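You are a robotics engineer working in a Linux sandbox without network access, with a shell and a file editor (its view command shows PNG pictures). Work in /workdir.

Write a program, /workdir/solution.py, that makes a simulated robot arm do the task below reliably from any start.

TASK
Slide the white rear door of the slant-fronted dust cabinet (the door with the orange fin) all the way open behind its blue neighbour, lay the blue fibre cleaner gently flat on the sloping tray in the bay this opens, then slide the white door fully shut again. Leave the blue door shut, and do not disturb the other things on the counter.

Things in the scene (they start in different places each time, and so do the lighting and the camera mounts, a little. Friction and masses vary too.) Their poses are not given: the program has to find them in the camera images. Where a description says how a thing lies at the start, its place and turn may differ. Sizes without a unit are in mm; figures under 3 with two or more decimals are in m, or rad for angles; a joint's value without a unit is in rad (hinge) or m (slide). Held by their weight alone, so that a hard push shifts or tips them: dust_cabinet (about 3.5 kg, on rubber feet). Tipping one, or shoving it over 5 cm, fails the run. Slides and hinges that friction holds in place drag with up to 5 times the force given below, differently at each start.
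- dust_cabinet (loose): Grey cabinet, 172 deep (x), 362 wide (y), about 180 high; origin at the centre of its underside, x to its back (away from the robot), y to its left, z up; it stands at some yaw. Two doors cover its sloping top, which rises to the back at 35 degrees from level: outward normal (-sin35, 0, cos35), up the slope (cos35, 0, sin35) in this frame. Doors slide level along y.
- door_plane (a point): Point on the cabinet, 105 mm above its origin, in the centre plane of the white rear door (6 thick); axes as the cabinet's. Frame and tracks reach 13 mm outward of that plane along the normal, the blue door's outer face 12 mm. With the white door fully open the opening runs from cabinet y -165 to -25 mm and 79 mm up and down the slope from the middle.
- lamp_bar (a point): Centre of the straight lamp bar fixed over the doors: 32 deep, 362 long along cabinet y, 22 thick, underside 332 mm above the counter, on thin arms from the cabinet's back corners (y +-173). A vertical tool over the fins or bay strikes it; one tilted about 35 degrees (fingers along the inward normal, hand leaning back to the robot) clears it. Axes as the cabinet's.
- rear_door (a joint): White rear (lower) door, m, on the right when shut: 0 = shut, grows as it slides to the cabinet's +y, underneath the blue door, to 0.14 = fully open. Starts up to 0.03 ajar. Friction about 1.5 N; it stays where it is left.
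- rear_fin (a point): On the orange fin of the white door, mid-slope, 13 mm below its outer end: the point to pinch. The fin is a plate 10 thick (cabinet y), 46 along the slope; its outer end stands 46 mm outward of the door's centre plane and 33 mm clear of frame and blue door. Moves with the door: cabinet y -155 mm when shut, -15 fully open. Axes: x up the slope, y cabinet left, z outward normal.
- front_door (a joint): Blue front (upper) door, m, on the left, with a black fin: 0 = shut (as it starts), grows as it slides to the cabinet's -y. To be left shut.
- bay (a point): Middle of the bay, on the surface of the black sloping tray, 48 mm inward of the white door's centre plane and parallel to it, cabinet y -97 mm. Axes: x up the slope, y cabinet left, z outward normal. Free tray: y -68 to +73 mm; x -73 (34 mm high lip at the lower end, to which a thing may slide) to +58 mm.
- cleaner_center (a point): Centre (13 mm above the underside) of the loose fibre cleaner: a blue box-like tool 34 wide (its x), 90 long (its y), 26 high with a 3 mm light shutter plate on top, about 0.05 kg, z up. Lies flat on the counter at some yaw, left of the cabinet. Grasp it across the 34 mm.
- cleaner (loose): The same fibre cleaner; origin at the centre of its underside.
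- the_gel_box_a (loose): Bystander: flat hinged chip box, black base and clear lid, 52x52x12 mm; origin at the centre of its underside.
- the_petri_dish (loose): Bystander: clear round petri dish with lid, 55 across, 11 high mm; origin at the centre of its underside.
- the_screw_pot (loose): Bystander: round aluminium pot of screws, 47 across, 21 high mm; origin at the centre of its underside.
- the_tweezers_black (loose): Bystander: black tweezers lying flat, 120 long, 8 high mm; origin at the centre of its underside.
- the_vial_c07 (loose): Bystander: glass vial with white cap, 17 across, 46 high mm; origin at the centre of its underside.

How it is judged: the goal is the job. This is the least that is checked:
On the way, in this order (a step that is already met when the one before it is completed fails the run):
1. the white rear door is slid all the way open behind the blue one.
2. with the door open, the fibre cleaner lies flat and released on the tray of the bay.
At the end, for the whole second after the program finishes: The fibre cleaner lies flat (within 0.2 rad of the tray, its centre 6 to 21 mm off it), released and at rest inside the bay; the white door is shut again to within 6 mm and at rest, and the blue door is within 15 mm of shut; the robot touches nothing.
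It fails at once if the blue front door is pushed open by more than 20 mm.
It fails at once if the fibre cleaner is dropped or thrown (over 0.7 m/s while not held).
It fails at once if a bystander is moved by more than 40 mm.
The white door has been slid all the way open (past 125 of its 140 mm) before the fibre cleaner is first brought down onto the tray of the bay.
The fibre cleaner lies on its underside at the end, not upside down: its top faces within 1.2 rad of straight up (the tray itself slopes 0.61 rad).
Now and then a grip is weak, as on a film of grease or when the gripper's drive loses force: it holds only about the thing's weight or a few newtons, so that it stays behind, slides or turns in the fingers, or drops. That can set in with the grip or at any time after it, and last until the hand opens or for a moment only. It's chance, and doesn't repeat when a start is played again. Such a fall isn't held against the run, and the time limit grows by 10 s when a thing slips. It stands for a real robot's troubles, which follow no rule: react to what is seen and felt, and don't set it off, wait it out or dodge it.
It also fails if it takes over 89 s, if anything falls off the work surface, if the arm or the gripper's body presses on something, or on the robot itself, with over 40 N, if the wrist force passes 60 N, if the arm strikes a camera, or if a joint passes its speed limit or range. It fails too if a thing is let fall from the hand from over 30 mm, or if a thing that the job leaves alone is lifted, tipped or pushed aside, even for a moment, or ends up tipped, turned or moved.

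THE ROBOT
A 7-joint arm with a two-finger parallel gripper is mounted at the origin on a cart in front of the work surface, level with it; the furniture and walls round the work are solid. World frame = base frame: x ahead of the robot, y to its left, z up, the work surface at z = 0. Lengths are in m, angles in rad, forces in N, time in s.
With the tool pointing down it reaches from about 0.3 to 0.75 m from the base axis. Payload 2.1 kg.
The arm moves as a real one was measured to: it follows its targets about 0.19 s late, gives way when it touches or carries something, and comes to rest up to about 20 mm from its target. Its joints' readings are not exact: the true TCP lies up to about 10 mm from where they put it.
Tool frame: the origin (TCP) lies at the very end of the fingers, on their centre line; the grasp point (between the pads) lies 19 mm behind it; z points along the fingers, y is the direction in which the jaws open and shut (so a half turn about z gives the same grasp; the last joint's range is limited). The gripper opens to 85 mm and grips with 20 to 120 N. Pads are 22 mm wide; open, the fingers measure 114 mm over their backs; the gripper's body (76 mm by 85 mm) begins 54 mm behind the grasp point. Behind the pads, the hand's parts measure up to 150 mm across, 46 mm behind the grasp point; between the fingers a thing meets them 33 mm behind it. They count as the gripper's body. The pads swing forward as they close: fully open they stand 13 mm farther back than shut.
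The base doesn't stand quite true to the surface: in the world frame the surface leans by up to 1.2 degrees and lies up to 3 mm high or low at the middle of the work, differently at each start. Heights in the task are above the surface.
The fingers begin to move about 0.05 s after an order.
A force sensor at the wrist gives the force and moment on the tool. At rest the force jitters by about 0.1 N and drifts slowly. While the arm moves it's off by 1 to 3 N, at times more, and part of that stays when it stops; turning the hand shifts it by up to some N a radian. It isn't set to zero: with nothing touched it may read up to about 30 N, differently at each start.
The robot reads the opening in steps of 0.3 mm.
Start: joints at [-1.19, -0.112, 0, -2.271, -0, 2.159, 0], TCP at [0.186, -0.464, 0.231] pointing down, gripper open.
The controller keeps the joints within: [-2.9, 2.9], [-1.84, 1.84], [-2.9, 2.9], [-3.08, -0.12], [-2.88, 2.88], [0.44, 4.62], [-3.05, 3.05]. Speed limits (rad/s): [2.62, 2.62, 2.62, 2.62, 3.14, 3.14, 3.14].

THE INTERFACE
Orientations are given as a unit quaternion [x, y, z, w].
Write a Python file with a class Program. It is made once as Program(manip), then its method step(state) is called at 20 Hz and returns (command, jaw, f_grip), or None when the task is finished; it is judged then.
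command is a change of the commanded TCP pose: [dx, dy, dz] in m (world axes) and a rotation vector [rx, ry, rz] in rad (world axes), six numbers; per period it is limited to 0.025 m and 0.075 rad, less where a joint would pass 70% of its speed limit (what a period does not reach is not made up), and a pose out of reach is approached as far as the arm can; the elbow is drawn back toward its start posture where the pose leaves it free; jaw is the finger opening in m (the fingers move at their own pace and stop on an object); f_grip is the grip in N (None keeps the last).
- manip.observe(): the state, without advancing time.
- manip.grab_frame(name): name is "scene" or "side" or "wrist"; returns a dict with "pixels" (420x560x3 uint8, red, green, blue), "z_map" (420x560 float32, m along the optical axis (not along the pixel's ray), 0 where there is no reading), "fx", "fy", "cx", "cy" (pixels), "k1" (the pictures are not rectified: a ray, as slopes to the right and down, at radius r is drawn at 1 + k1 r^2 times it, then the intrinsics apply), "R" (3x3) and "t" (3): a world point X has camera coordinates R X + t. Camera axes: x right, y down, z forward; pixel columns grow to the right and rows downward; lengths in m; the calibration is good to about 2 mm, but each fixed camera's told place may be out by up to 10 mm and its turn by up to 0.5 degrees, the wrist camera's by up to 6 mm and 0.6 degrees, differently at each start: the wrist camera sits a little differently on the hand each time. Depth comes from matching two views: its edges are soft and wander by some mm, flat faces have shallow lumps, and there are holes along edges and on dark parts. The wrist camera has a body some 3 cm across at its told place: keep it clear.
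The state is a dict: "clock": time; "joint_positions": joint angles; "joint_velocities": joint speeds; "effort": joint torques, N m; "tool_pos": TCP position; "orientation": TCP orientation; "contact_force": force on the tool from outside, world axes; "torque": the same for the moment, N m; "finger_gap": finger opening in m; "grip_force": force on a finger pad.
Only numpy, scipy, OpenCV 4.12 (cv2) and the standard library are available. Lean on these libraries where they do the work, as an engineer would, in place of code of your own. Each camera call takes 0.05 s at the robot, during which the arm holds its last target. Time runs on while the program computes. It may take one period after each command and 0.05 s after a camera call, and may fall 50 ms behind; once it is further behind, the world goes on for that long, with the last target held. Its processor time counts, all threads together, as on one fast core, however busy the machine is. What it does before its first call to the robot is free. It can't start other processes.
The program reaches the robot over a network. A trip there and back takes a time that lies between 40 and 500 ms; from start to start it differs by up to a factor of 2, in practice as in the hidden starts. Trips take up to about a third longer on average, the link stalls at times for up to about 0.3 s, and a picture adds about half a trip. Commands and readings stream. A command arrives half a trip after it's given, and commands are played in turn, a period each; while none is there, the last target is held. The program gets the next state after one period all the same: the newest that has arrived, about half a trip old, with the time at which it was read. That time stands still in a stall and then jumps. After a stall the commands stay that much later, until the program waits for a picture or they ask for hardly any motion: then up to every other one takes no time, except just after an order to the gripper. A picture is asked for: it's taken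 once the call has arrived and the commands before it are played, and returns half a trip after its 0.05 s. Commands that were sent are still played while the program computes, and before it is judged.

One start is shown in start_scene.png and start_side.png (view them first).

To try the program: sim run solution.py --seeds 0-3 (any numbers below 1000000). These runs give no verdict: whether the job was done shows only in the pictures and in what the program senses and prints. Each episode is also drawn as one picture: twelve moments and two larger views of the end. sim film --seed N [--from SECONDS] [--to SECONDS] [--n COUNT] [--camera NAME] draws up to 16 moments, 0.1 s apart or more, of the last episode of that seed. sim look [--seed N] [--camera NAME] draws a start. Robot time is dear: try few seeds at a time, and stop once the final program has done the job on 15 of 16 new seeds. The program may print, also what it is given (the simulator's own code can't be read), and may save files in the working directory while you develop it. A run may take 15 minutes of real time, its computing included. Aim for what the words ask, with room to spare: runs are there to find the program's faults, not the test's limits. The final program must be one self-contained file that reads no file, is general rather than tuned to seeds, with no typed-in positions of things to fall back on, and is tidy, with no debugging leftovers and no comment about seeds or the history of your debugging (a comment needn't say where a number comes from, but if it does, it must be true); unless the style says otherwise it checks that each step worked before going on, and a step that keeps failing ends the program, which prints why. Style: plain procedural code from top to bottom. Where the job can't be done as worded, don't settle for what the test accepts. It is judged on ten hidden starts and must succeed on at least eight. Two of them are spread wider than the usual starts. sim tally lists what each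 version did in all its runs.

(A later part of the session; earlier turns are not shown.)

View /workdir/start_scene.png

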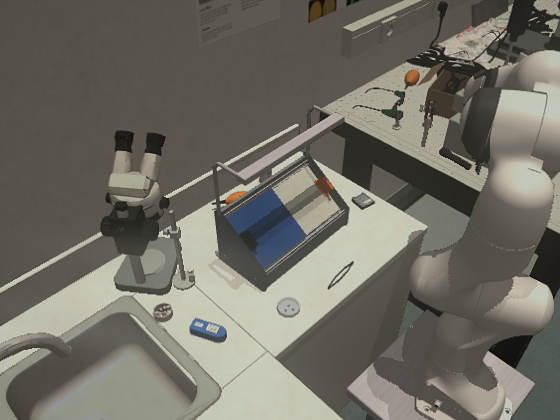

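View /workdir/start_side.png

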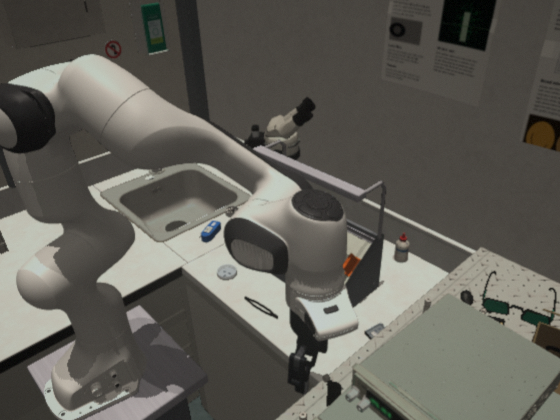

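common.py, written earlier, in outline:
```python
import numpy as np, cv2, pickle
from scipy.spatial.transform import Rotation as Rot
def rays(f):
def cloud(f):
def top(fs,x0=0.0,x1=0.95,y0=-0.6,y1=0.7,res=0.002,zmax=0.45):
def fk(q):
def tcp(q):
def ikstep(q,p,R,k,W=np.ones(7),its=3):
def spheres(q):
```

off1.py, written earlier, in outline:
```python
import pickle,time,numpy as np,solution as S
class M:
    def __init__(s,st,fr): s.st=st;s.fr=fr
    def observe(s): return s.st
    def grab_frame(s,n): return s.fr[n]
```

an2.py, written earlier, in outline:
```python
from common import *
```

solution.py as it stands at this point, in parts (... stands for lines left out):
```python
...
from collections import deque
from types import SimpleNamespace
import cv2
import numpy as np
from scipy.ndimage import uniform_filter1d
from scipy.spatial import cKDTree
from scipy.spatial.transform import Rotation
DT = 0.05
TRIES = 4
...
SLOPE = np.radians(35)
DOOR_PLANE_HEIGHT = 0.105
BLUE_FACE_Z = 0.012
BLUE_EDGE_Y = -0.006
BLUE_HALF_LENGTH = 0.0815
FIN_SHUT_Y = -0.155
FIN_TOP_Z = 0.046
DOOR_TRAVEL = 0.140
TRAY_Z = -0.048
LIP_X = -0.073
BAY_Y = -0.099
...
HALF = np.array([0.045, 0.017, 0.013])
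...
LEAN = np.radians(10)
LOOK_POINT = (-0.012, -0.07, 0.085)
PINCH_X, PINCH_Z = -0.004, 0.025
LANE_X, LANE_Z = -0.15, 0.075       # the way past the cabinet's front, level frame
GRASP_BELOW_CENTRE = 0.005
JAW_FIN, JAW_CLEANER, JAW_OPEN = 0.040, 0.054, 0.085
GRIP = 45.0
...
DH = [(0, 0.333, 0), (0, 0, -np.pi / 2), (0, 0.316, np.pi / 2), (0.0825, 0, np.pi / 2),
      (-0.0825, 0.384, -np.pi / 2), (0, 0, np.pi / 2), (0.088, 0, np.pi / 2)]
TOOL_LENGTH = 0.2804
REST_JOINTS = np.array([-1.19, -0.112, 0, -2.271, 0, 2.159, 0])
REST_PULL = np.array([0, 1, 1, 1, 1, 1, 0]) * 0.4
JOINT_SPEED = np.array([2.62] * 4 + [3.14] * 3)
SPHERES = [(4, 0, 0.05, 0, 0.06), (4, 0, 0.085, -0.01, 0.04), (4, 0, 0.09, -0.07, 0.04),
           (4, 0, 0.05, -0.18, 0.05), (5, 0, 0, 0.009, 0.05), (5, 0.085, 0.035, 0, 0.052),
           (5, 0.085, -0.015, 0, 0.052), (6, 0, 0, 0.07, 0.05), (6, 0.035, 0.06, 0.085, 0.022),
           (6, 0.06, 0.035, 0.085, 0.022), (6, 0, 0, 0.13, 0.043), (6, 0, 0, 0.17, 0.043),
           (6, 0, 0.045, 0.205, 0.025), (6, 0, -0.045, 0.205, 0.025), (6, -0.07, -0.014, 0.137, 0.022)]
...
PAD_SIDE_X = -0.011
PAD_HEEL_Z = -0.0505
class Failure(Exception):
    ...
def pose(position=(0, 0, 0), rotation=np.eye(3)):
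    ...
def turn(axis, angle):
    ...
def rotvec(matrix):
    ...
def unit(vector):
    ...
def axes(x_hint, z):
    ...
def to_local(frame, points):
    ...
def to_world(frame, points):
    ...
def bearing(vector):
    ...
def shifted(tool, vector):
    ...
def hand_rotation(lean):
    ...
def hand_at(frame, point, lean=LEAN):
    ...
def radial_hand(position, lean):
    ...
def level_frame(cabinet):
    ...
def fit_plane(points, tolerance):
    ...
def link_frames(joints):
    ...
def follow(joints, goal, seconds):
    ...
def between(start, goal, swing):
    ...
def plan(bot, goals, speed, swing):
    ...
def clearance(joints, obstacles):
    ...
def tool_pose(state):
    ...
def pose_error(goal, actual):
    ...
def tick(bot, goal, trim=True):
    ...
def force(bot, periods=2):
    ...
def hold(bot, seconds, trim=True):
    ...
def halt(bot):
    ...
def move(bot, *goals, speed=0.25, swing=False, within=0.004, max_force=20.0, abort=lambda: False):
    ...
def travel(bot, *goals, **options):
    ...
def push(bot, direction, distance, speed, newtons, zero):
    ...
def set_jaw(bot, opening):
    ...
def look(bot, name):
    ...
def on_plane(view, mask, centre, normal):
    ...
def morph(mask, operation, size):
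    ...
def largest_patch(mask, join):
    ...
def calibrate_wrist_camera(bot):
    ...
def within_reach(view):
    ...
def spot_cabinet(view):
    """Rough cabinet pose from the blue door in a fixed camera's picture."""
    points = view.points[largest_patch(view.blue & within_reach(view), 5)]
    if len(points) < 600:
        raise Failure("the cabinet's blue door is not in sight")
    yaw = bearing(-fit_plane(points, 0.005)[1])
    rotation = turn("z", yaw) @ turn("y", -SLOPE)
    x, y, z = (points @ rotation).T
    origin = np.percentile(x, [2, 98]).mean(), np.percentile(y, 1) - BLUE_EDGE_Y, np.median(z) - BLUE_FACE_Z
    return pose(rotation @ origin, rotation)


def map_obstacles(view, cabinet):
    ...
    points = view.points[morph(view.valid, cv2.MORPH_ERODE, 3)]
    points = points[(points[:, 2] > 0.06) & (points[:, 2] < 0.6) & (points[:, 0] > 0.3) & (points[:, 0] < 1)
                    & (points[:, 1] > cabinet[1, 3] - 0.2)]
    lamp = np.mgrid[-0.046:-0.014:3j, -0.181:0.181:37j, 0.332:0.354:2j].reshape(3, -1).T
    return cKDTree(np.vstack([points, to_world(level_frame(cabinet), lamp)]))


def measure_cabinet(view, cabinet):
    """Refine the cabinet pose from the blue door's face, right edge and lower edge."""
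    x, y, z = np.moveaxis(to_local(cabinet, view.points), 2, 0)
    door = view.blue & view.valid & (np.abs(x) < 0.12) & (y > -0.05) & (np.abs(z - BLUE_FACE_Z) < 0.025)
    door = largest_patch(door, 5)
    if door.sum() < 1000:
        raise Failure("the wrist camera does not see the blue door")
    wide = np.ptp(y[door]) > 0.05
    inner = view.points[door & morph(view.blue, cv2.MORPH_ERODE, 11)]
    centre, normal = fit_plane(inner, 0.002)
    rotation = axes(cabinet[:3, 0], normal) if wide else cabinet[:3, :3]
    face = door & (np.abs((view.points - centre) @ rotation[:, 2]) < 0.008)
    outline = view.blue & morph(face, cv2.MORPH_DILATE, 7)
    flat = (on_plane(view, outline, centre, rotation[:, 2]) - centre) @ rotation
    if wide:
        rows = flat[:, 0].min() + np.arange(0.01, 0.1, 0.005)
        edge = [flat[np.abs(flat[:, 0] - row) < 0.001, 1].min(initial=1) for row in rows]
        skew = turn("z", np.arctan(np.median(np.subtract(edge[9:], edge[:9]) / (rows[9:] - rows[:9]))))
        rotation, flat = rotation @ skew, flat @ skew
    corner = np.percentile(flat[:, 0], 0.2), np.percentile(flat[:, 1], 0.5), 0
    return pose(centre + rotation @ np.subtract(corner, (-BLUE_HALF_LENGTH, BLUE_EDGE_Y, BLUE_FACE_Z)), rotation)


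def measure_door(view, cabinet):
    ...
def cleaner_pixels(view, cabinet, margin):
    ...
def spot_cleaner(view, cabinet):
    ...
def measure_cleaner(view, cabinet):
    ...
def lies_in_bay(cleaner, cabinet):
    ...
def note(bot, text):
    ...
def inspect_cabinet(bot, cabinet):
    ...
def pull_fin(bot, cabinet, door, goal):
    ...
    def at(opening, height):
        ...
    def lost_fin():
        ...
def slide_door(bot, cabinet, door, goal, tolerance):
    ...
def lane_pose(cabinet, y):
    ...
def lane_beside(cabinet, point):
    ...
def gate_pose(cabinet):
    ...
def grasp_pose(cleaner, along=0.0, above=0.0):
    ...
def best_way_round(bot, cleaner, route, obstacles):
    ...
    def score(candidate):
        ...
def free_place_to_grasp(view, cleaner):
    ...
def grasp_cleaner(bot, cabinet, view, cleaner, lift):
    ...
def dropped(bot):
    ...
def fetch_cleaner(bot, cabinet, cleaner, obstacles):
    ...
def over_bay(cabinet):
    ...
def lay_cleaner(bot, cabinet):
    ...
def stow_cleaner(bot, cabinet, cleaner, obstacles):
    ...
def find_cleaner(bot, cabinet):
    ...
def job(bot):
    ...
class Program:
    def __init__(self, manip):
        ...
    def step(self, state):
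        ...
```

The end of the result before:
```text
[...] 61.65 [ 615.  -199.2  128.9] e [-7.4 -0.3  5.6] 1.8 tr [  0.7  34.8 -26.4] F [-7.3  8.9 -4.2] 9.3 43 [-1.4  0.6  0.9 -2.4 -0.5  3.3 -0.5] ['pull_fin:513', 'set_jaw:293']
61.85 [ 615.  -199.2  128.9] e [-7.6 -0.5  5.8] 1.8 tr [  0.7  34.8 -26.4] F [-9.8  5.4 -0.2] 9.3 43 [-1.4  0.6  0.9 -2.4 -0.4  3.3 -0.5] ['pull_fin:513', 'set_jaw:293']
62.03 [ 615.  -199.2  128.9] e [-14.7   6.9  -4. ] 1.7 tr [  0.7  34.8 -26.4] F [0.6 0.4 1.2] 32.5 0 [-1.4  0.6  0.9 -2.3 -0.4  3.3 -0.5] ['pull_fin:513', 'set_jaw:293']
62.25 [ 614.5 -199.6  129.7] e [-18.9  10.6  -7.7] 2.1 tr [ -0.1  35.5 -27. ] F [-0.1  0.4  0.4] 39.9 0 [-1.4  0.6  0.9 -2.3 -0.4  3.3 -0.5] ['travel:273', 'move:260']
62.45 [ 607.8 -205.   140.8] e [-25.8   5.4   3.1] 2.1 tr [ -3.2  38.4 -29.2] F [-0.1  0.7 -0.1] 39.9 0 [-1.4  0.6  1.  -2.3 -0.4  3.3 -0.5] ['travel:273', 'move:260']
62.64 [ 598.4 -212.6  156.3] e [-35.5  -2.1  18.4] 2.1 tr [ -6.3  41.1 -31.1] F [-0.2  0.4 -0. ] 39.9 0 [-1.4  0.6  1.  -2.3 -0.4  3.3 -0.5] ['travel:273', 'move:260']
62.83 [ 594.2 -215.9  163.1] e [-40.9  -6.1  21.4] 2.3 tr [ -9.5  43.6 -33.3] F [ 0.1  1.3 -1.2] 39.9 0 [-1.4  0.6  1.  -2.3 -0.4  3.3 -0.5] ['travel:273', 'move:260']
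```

```bash
cd /workdir; cat > an6.py <<'E'
import os;os.environ['OMP_NUM_THREADS']='1';os.environ['OPENBLAS_NUM_THREADS']='1'
from common import *
import solution as S, itertools, sys
from multiprocessing import Pool
np.set_printoptions(precision=2,suppress=True,linewidth=200)
log,fr=pickle.load(open('data/r_0627.pkl','rb'));del fr
T=[S.pose(g[:3,3]+tr[:3],Rot.from_rotvec(tr[3:]).as_matrix()@g[:3,:3]) for st,g,tr,j,n in log]
prev=[S.tool_pose(log[0][0])]+T[:-1];cmds=[S.pose_error(a,b) for a,b in zip(T,prev)]
M=np.array([l[0]['joint_positions'] for l in log])
Ws=dict(w17=W17,w3=np.r_[0,0,1,0,0,0,0],w35=np.r_[0,0,1,0,1,0,0],w234=np.r_[0,1,1,1,0,0,0],w1=np.r_[0,np.ones(6)])
def sim(k,w,lam,its,rw,every):
    q=Q0.copy();out=[];W=Ws[w];D=np.r_[1,1,1,rw,rw,rw]
    for c in cmds:
        p,R,_=tcp(q);p=p+c[:3];R=Rot.from_rotvec(c[3:]).as_matrix()@R;q0=q
        for i in range(its):
            pp,RR,J=tcp(q);e=np.r_[p-pp,Rot.from_matrix(R@RR.T).as_rotvec()]*D;J=J*D[:,None]
            Ji=J.T@np.linalg.inv(J@J.T+lam*np.eye(6));dq=Ji@e
            if i==0: dq=dq+(np.eye(7)-np.linalg.pinv(J)@J)@(k*W*(Q0-q))
            q=np.clip(q+dq,LO,HI)
        q=q0+(q-q0)/max(1,np.max(np.abs(q-q0)/(.7*VM*.05)));out.append(q)
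    return np.array(out)
def ev(a):
    s=sim(*a);d=M[10:]-s[:-10];return [np.sqrt(np.mean(d[i:j]**2)) for i,j in((0,150),(150,400),(400,650),(650,900),(900,1200))],a
if __name__=='__main__':
    r=Pool(4).map(ev,list(itertools.product((.01,.02,.04),Ws,(1e-5,1e-4,1e-3),(4,),(1,.3),(0,))))
    for e,a in sorted(r,key=lambda x:sum(x[0]))[:12]:print(np.array(e).round(3).tolist(),a)
    s=sim(*sorted(r,key=lambda x:sum(x[0]))[0][1])
    for i in list(range(50,100,4))+list(range(400,520,6))+list(range(740,830,6)):print(i,s[i],M[i+10],round(np.abs(log[i+10][0]['joint_velocities']/VM).max(),2))
E
time python3 an6.py
```

```text
[0.023, 0.02, 0.039, 0.032, 0.033] (0.04, 'w17', 0.0001, 4, 1, 0)
[0.024, 0.02, 0.044, 0.03, 0.033] (0.04, 'w17', 1e-05, 4, 0.3, 0)
[0.025, 0.02, 0.048, 0.03, 0.033] (0.04, 'w17', 1e-05, 4, 1, 0)
[0.028, 0.15, 0.342, 0.184, 0.084] (0.02, 'w1', 0.001, 4, 1, 0)
[0.05, 0.047, 0.282, 0.34, 0.108] (0.01, 'w1', 1e-05, 4, 1, 0)
[0.051, 0.047, 0.292, 0.341, 0.11] (0.01, 'w1', 1e-05, 4, 0.3, 0)
[0.059, 0.053, 0.397, 0.249, 0.092] (0.01, 'w1', 0.0001, 4, 0.3, 0)
[0.052, 0.047, 0.31, 0.338, 0.109] (0.01, 'w1', 0.0001, 4, 1, 0)
[0.03, 0.138, 0.415, 0.297, 0.137] (0.02, 'w1', 0.0001, 4, 0.3, 0)
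[0.024, 0.126, 0.34, 0.427, 0.211] (0.02, 'w1', 1e-05, 4, 1, 0)
[0.035, 0.249, 0.289, 0.364, 0.206] (0.04, 'w1', 1e-05, 4, 0.3, 0)
[0.034, 0.251, 0.294, 0.36, 0.205] (0.04, 'w1', 0.0001, 4, 1, 0)
50 [-0.53 -0.08  0.25 -2.59  0.23  3.07 -0.2 ] [-0.51 -0.07  0.26 -2.59  0.31  3.09 -0.24] 0.49
54 [-0.31 -0.03  0.14 -2.6   0.58  3.22 -0.5 ] [-0.33 -0.03  0.18 -2.59  0.7   3.2  -0.58] 0.69
58 [-0.21 -0.    0.1  -2.52  1.02  3.24 -0.9 ] [-0.26 -0.01  0.16 -2.54  1.12  3.22 -0.97] 0.69
62 [-0.21  0.03  0.13 -2.43  1.45  3.24 -1.34] [-0.25  0.01  0.16 -2.46  1.48  3.22 -1.36] 0.44
66 [-0.21  0.03  0.11 -2.41  1.56  3.19 -1.52] [-0.25  0.02  0.15 -2.44  1.52  3.18 -1.48] 0.1
70 [-0.22  0.03  0.09 -2.41  1.51  3.13 -1.55] [-0.25  0.03  0.13 -2.43  1.52  3.13 -1.56] 0.15
74 [-0.23  0.04  0.08 -2.4   1.56  3.06 -1.69] [-0.25  0.04  0.11 -2.43  1.54  3.07 -1.66] 0.2
78 [-0.24  0.06  0.06 -2.39  1.6   3.   -1.81] [-0.26  0.05  0.09 -2.41  1.58  3.   -1.79] 0.15
82 [-0.24  0.07  0.05 -2.38  1.63  2.96 -1.89] [-0.26  0.07  0.08 -2.4   1.62  2.97 -1.86] 0.11
86 [-0.24  0.09  0.05 -2.37  1.69  2.95 -1.95] [-0.26  0.08  0.08 -2.39  1.68  2.96 -1.93] 0.09
90 [-0.23  0.1   0.04 -2.36  1.75  2.94 -2.  ] [-0.26  0.09  0.08 -2.38  1.73  2.95 -1.98] 0.07
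94 [-0.22  0.1   0.03 -2.35  1.79  2.93 -2.04] [-0.26  0.1   0.07 -2.38  1.77  2.93 -2.02] 0.06
98 [-0.22  0.1   0.03 -2.35  1.82  2.9  -2.08] [-0.25  0.1   0.06 -2.37  1.8   2.91 -2.07] 0.06
400 [ 0.13  0.12 -0.3  -2.29  2.69  3.14 -2.61] [ 0.11  0.1  -0.28 -2.33  2.65  3.11 -2.58] 0.14
406 [ 0.07  0.15 -0.17 -2.28  2.35  3.23 -2.23] [ 0.08  0.14 -0.19 -2.31  2.31  3.21 -2.2 ] 0.46
412 [-0.1   0.15  0.06 -2.35  1.92  3.29 -1.77] [-0.1   0.16  0.06 -2.37  1.81  3.28 -1.67] 0.67
418 [-0.08  0.12  0.03 -2.51  1.28  3.29 -1.11] [-0.02  0.16 -0.06 -2.49  1.17  3.28 -1.04] 0.58
424 [ 0.39  0.1  -0.52 -2.6   0.77  3.22 -0.62] [ 0.44  0.15 -0.58 -2.57  0.73  3.2  -0.6 ] 0.7
430 [ 0.81  0.08 -0.97 -2.64  0.32  3.1  -0.24] [ 0.83  0.12 -0.97 -2.63  0.36  3.11 -0.28] 0.34
436 [ 0.93  0.02 -1.01 -2.69 -0.01  3.11  0.01] [ 1.01  0.07 -1.07 -2.68  0.02  3.11 -0.01] 0.34
442 [ 0.9   0.   -0.88 -2.72 -0.19  3.11  0.15] [ 1.03  0.03 -0.99 -2.71 -0.18  3.11  0.15] 0.18
448 [ 0.87 -0.01 -0.71 -2.74 -0.24  3.11  0.2 ] [ 1.01  0.02 -0.82 -2.74 -0.25  3.11  0.21] 0.21
454 [ 0.85 -0.02 -0.55 -2.77 -0.29  3.12  0.26] [ 0.98  0.02 -0.66 -2.75 -0.34  3.11  0.33] 0.28
460 [ 0.81  0.01 -0.44 -2.72 -0.5   3.05  0.64] [ 0.93  0.02 -0.56 -2.73 -0.51  3.05  0.69] 0.41
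466 [ 0.81  0.06 -0.39 -2.61 -0.55  2.91  1.03] [ 0.92  0.05 -0.49 -2.63 -0.53  2.9   1.04] 0.34
472 [ 0.83  0.13 -0.33 -2.48 -0.47  2.75  1.3 ] [ 0.92  0.11 -0.42 -2.51 -0.46  2.75  1.29] 0.25
478 [ 0.84  0.23 -0.29 -2.32 -0.35  2.58  1.52] [ 0.92  0.21 -0.37 -2.34 -0.32  2.58  1.52] 0.21
484 [ 0.84  0.32 -0.26 -2.15 -0.23  2.43  1.72] [ 0.91  0.31 -0.34 -2.18 -0.2   2.44  1.71] 0.22
490 [ 0.82  0.42 -0.25 -1.98 -0.12  2.28  1.91] [ 0.88  0.41 -0.32 -2.01 -0.09  2.29  1.9 ] 0.21
496 [ 0.79  0.5  -0.23 -1.85 -0.04  2.17  2.08] [ 0.85  0.48 -0.3  -1.89 -0.03  2.2   2.03] 0.1
502 [ 0.76  0.5  -0.2  -1.83 -0.03  2.17  2.13] [ 0.82  0.5  -0.27 -1.86 -0.01  2.18  2.09] 0.03
508 [ 0.74  0.47 -0.18 -1.87 -0.04  2.2   2.14] [ 0.8   0.5  -0.25 -1.86 -0.01  2.19  2.11] 0.02
514 [ 0.73  0.45 -0.17 -1.9  -0.06  2.24  2.16] [ 0.77  0.46 -0.22 -1.91 -0.03  2.24  2.15] 0.03
740 [-0.13  0.15 -0.18 -2.7  -0.22  3.61  0.17] [-0.09  0.14 -0.21 -2.7  -0.2   3.57  0.16] 0.2
746 [-0.32  0.21 -0.11 -2.64 -0.55  3.68  0.28] [-0.27  0.19 -0.15 -2.67 -0.53  3.65  0.27] 0.41
752 [-0.53  0.27 -0.01 -2.52 -0.93  3.68  0.43] [-0.47  0.24 -0.06 -2.57 -0.89  3.66  0.4 ] 0.33
758 [-0.66  0.32  0.07 -2.43 -1.13  3.68  0.52] [-0.6   0.29  0.02 -2.47 -1.09  3.66  0.48] 0.1
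764 [-0.7   0.32  0.12 -2.43 -1.1   3.67  0.48] [-0.64  0.31  0.06 -2.45 -1.1   3.66  0.49] 0.06
770 [-0.72  0.31  0.16 -2.44 -1.06  3.66  0.44] [-0.67  0.31  0.11 -2.45 -1.08  3.66  0.47] 0.05
776 [-0.76  0.31  0.21 -2.45 -1.05  3.64  0.41] [-0.71  0.31  0.15 -2.45 -1.07  3.65  0.45] 0.05
782 [-0.8   0.31  0.24 -2.45 -1.06  3.63  0.39] [-0.74  0.31  0.18 -2.45 -1.07  3.64  0.43] 0.05
788 [-0.84  0.31  0.28 -2.45 -1.06  3.61  0.38] [-0.81  0.31  0.25 -2.45 -1.07  3.61  0.39] 0.0
794 [-0.88  0.31  0.31 -2.45 -1.07  3.6   0.37] [-0.83  0.32  0.27 -2.45 -1.08  3.6   0.38] 0.07
800 [-0.94  0.37  0.37 -2.37 -1.18  3.57  0.37] [-0.89  0.36  0.32 -2.39 -1.2   3.58  0.38] 0.1
806 [-0.99  0.41  0.43 -2.32 -1.26  3.54  0.38] [-0.93  0.39  0.36 -2.35 -1.24  3.56  0.38] 0.04
812 [-1.02  0.41  0.46 -2.33 -1.23  3.53  0.35] [-0.95  0.4   0.39 -2.34 -1.24  3.55  0.38] 0.03
818 [-1.04  0.42  0.49 -2.34 -1.19  3.52  0.31] [-0.97  0.41  0.41 -2.34 -1.22  3.54  0.36] 0.08
824 [-1.01  0.45  0.48 -2.34 -1.08  3.52  0.21] [-0.96  0.44  0.42 -2.34 -1.11  3.54  0.25] 0.12

real	3m0.280s
user	9m25.331s
sys	0m0.448s
```

```bash
cd /workdir; cat > an7.py <<'E'
from off1 import *
from an2 import scat
import cv2,sys
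log,fr=pickle.load(open(f'data/r_{sys.argv[1]}.pkl','rb'))
m=M(log[0][0],{n:f for n,f,s in fr[:2]});b=S.Program(m).bot;S.calibrate_wrist_camera(b);c=S.spot_cabinet(S.look(b,'scene'));print(b.mount_error*1e3)
ims=[]
for n,f,s in fr[2:]:
    if n!='wrist':continue
    m.fr={n:f};v=S.look(b,n)
    try:c=S.measure_cabinet(v,c)
    except S.Failure: continue
    p=S.to_local(c,v.points[v.valid]);k=(abs(p[:,0])<.02)&(p[:,2]<.06)
    print(round(s['clock'],1),*desc(c),'door',round(S.measure_door(v,c)*1e3,1),'tool',S.to_local(c,v.tool[:3,3])*1e3)
    im=scat(p[k],(1,2),((-.195,.004),(-.06,.06)),4000,f['pixels'][v.valid][k][:,::-1]//2);ims.append(im)
    k=S.measure_cleaner(v,c)
    if k is not None:
        print('   cleaner',*desc(np.linalg.inv(c)@k),'in hand',S.to_local(v.tool,k[:3,3])*1e3);ims.append(scat(p[abs(p[:,1]+.1)<.03],(0,2),((-.11,.089),(-.06,.06)),4000,f['pixels'][v.valid][abs(p[:,1]+.1)<.03][:,::-1]//2)[:,:im.shape[1]])
        cc=c
ims=[cv2.resize(i,(796,480)) for i in ims[1:]]
if len(ims)%2: ims.append(ims[0]*0)
cv2.imwrite('b.png',np.vstack([np.hstack(ims[i:i+2]) for i in range(0,len(ims),2)]))
E
python3 an7.py 0627
```

View /workdir/b.png

```text
[-1.8 -3.1  3.2]
7.4 [605.1 -38.9 107.3] 6.9 34.3 door 13.8 tool [  0.4 -77.3  56.1]
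8.6 [604.9 -38.6 107.3] 6.7 34.3 door 13.2 tool [ -8.2 -70.6  79.3]
20.8 [606.  -37.5 108. ] 9.9 34.3 door 137.0 tool [-19.7 -76.   85.4]
Traceback (most recent call last):
  File "/workdir/an7.py", line 13, in <module>
    print(round(s['clock'],1),*desc(c),'door',round(S.measure_door(v,c)*1e3,1),'tool',S.to_local(c,v.tool[:3,3])*1e3)
                                                    ~~~~~~~~~~~~~~^^^^^
  File "/workdir/solution.py", line 417, in measure_door
    raise Failure("the wrist camera does not see the orange fin")
solution.Failure: the wrist camera does not see the orange fin
```

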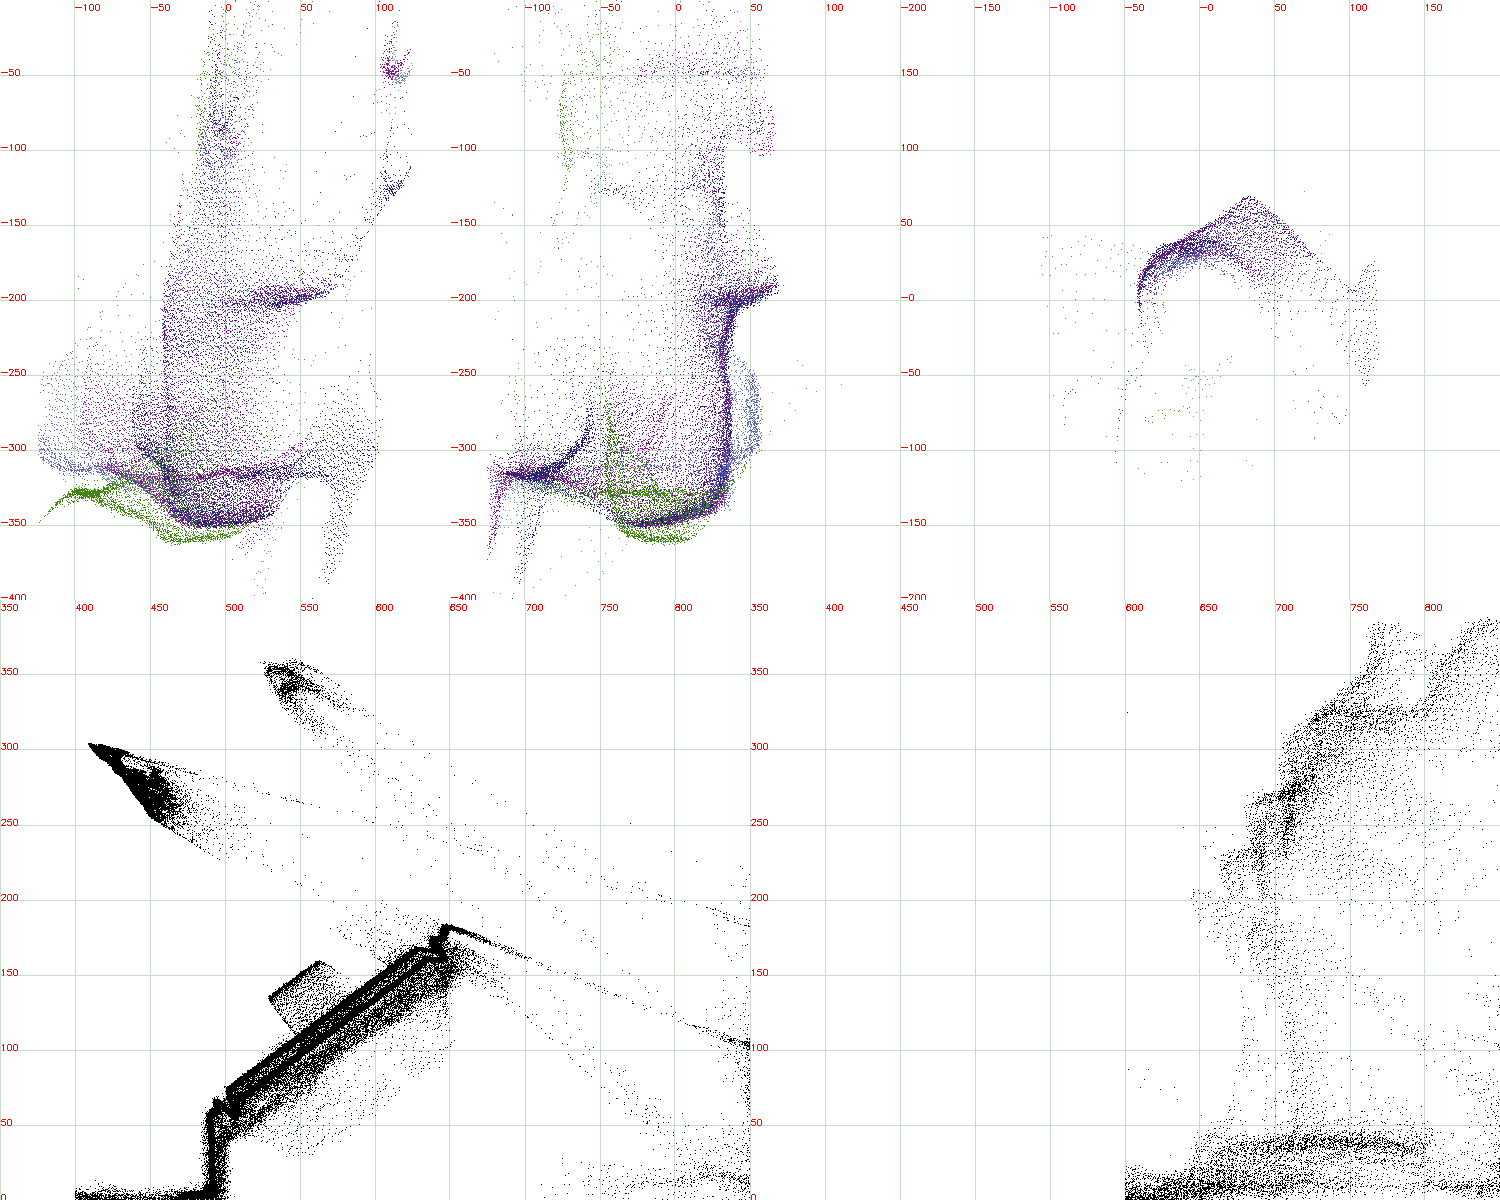

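```bash
cd /workdir; python3 - <<'E'
s=open('solution.py').read()
a=s.index('    if wide:\n        rows');b=s.index('    corner = np.percentile')
s=s[:a]+'''    if wide:
        skew = square_up(flat[morph(outline, cv2.MORPH_GRADIENT, 5)[outline]])
        rotation, flat = rotation @ skew, flat @ skew
'''+s[b:]
s=s.replace('''def measure_cabinet(view''','''def square_up(border):
    """The turn that puts most border points on the low x and low y sides of their bounding box."""
    def on_sides(skew):
        turned = (border @ skew)[:, :2]
        return np.sum(np.exp(-np.abs(turned - np.percentile(turned, 1, axis=0)) / 0.0006))

    return max(turn("z", np.radians(np.arange(-9, 9, 0.2))), key=on_sides)


def measure_cabinet(view''')
s=s.replace('''    return pose(rotation @ origin, rotation)
''','''    return pose(rotation @ origin, rotation)
''')
open('solution.py','w').write(s)
s=open('an7.py').read()
s=s.replace("    if n!='wrist':continue\n","    if n!='wrist' or s['tool_pos'][1]>.1:continue\n")
open('an7.py','w').write(s)
E
python3 an7.py 0627; python3 off1.py 2>&1 | tail -22
```

View /workdir/b.png

```text
[-1.8 -3.1  3.2]
7.4 [605.2 -38.6 107.3] 7.4 34.3 door 13.6 tool [ -0.3 -77.6  56.1]
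8.6 [605.1 -38.4 107.5] 7.2 34.3 door 13.1 tool [ -9.  -70.7  79.3]
20.8 [605.3 -37.7 107.5] 7.0 34.3 door 137.1 tool [-15.6 -76.6  85.4]
42.9 [604.  -35.9 107. ] 7.0 34.5 door 137.8 tool [  -8.8 -103.    49.7]
   cleaner [ -10.9 -102.7   54.8] 2.1 0.5 in hand [-1.1 -0.4 -5.4]
50.8 [604.7 -34.4 105.6] 7.4 34.5 door 136.1 tool [-10.1 -71.8  83.1]
   cleaner [ -28.1 -106.5  -35.1] 7.3 0.3 in hand [-36.4  32.2 114.7]
65.1 [611.8 -40.9 105.1] 9.6 34.4 door -0.3 tool [-21.5 -53.5  92. ]
6 [ 0.1 -0.8  2.6] [599.4 -36.7  97.9] -6.3 35.0 [407.5 270.9  10.6] 178.0 nan (array([407.4, 263.7,   9.4]), np.float64(174.0), np.float64(nan)) 0.41
7 [ 4.5  2.3 -1.2] [607.5 -48.3 103.9] -1.8 35.0 [471.8 267.9   9. ] -142.5 0.0 (array([449.1, 249.6,  17.4]), np.float64(-133.5), np.float64(0.0)) 0.58
coarse (array([574.8, -84.4, 107.7]), np.float64(1.0), np.float64(35.0))
far [577.  -98.  107.6] 0.3 36.6 22.11323678515195 0.19 [-180.2 -171.9 -165.6] 12.809519888232884
mid [576.8 -97.8 107.1] 0.3 36.6 22.957218154181337 0.27 [-179.9 -171.6 -165.6] 12.79270772672982
jaw0.05 [576.9 -98.  107.2] 0.3 36.6 23.368942615950793 0.22 [-179.8 -171.7 -165.3] 13.031436098131099
jaw0.034 [576.9 -98.1 107.3] 0.3 36.6 23.127424169144067 0.21 [-179.6 -171.5 -165.4] 12.790005763230889
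jaw0.0 [576.9 -98.1 107.3] 0.3 36.6 23.02827014365713 0.24 [-179.9 -171.6 -165.4] 12.840880797549948
fin [ 577.1 -100.6  106.7] 0.5 36.5 23.901286314913396 0.22 [-177.9 -170.2 -163.6] 12.540438085254811
fin2 [576.6 -95.7 107.7] 0.3 36.7 None 0.25  
cl [509.2 252.   13.8] -19.3 2.0 0
cl2 [508.1 252.4  14.2] -19.3 2.3 0
coarse (array([618.3, -33.6,  91.6]), np.float64(11.7), np.float64(35.0))
far [606.4 -39.2 108.1] 6.9 34.5 12.794140207007615 0.14 [-180.6 -173.  -166.9] 12.56126640301819
mid [606.3 -39.2 107.9] 7.1 34.4 13.341849363454644 0.27 [-181.  -172.9 -166.2] 12.553177096128643
jaw0.05 [606.2 -39.6 107.9] 6.9 34.4 13.73433955352596 0.37 [-180.8 -172.5 -165.9] 12.493054970083351
jaw0.034 [606.3 -39.4 107.9] 6.9 34.4 13.471653357366915 0.3 [-181.  -172.5 -165.9] 12.665939438050195
jaw0.0 [606.3 -39.5 107.9] 6.9 34.4 13.67961212200322 0.22 [-180.9 -172.5 -166.1] 12.657349865582976
fin [632.9 -37.8 125.3] 6.9 34.4 13.890243247842548 0.2 [-179.2 -171.9 -165.6] 12.999527247130876
fin2 [606.  -38.  108.4] 7.1 34.5 None 0.22  
cl [531.3 270.4  15.2] -88.2 0.8 0
cl2 [530.9 270.9  15.7] -85.8 0.8 0
```

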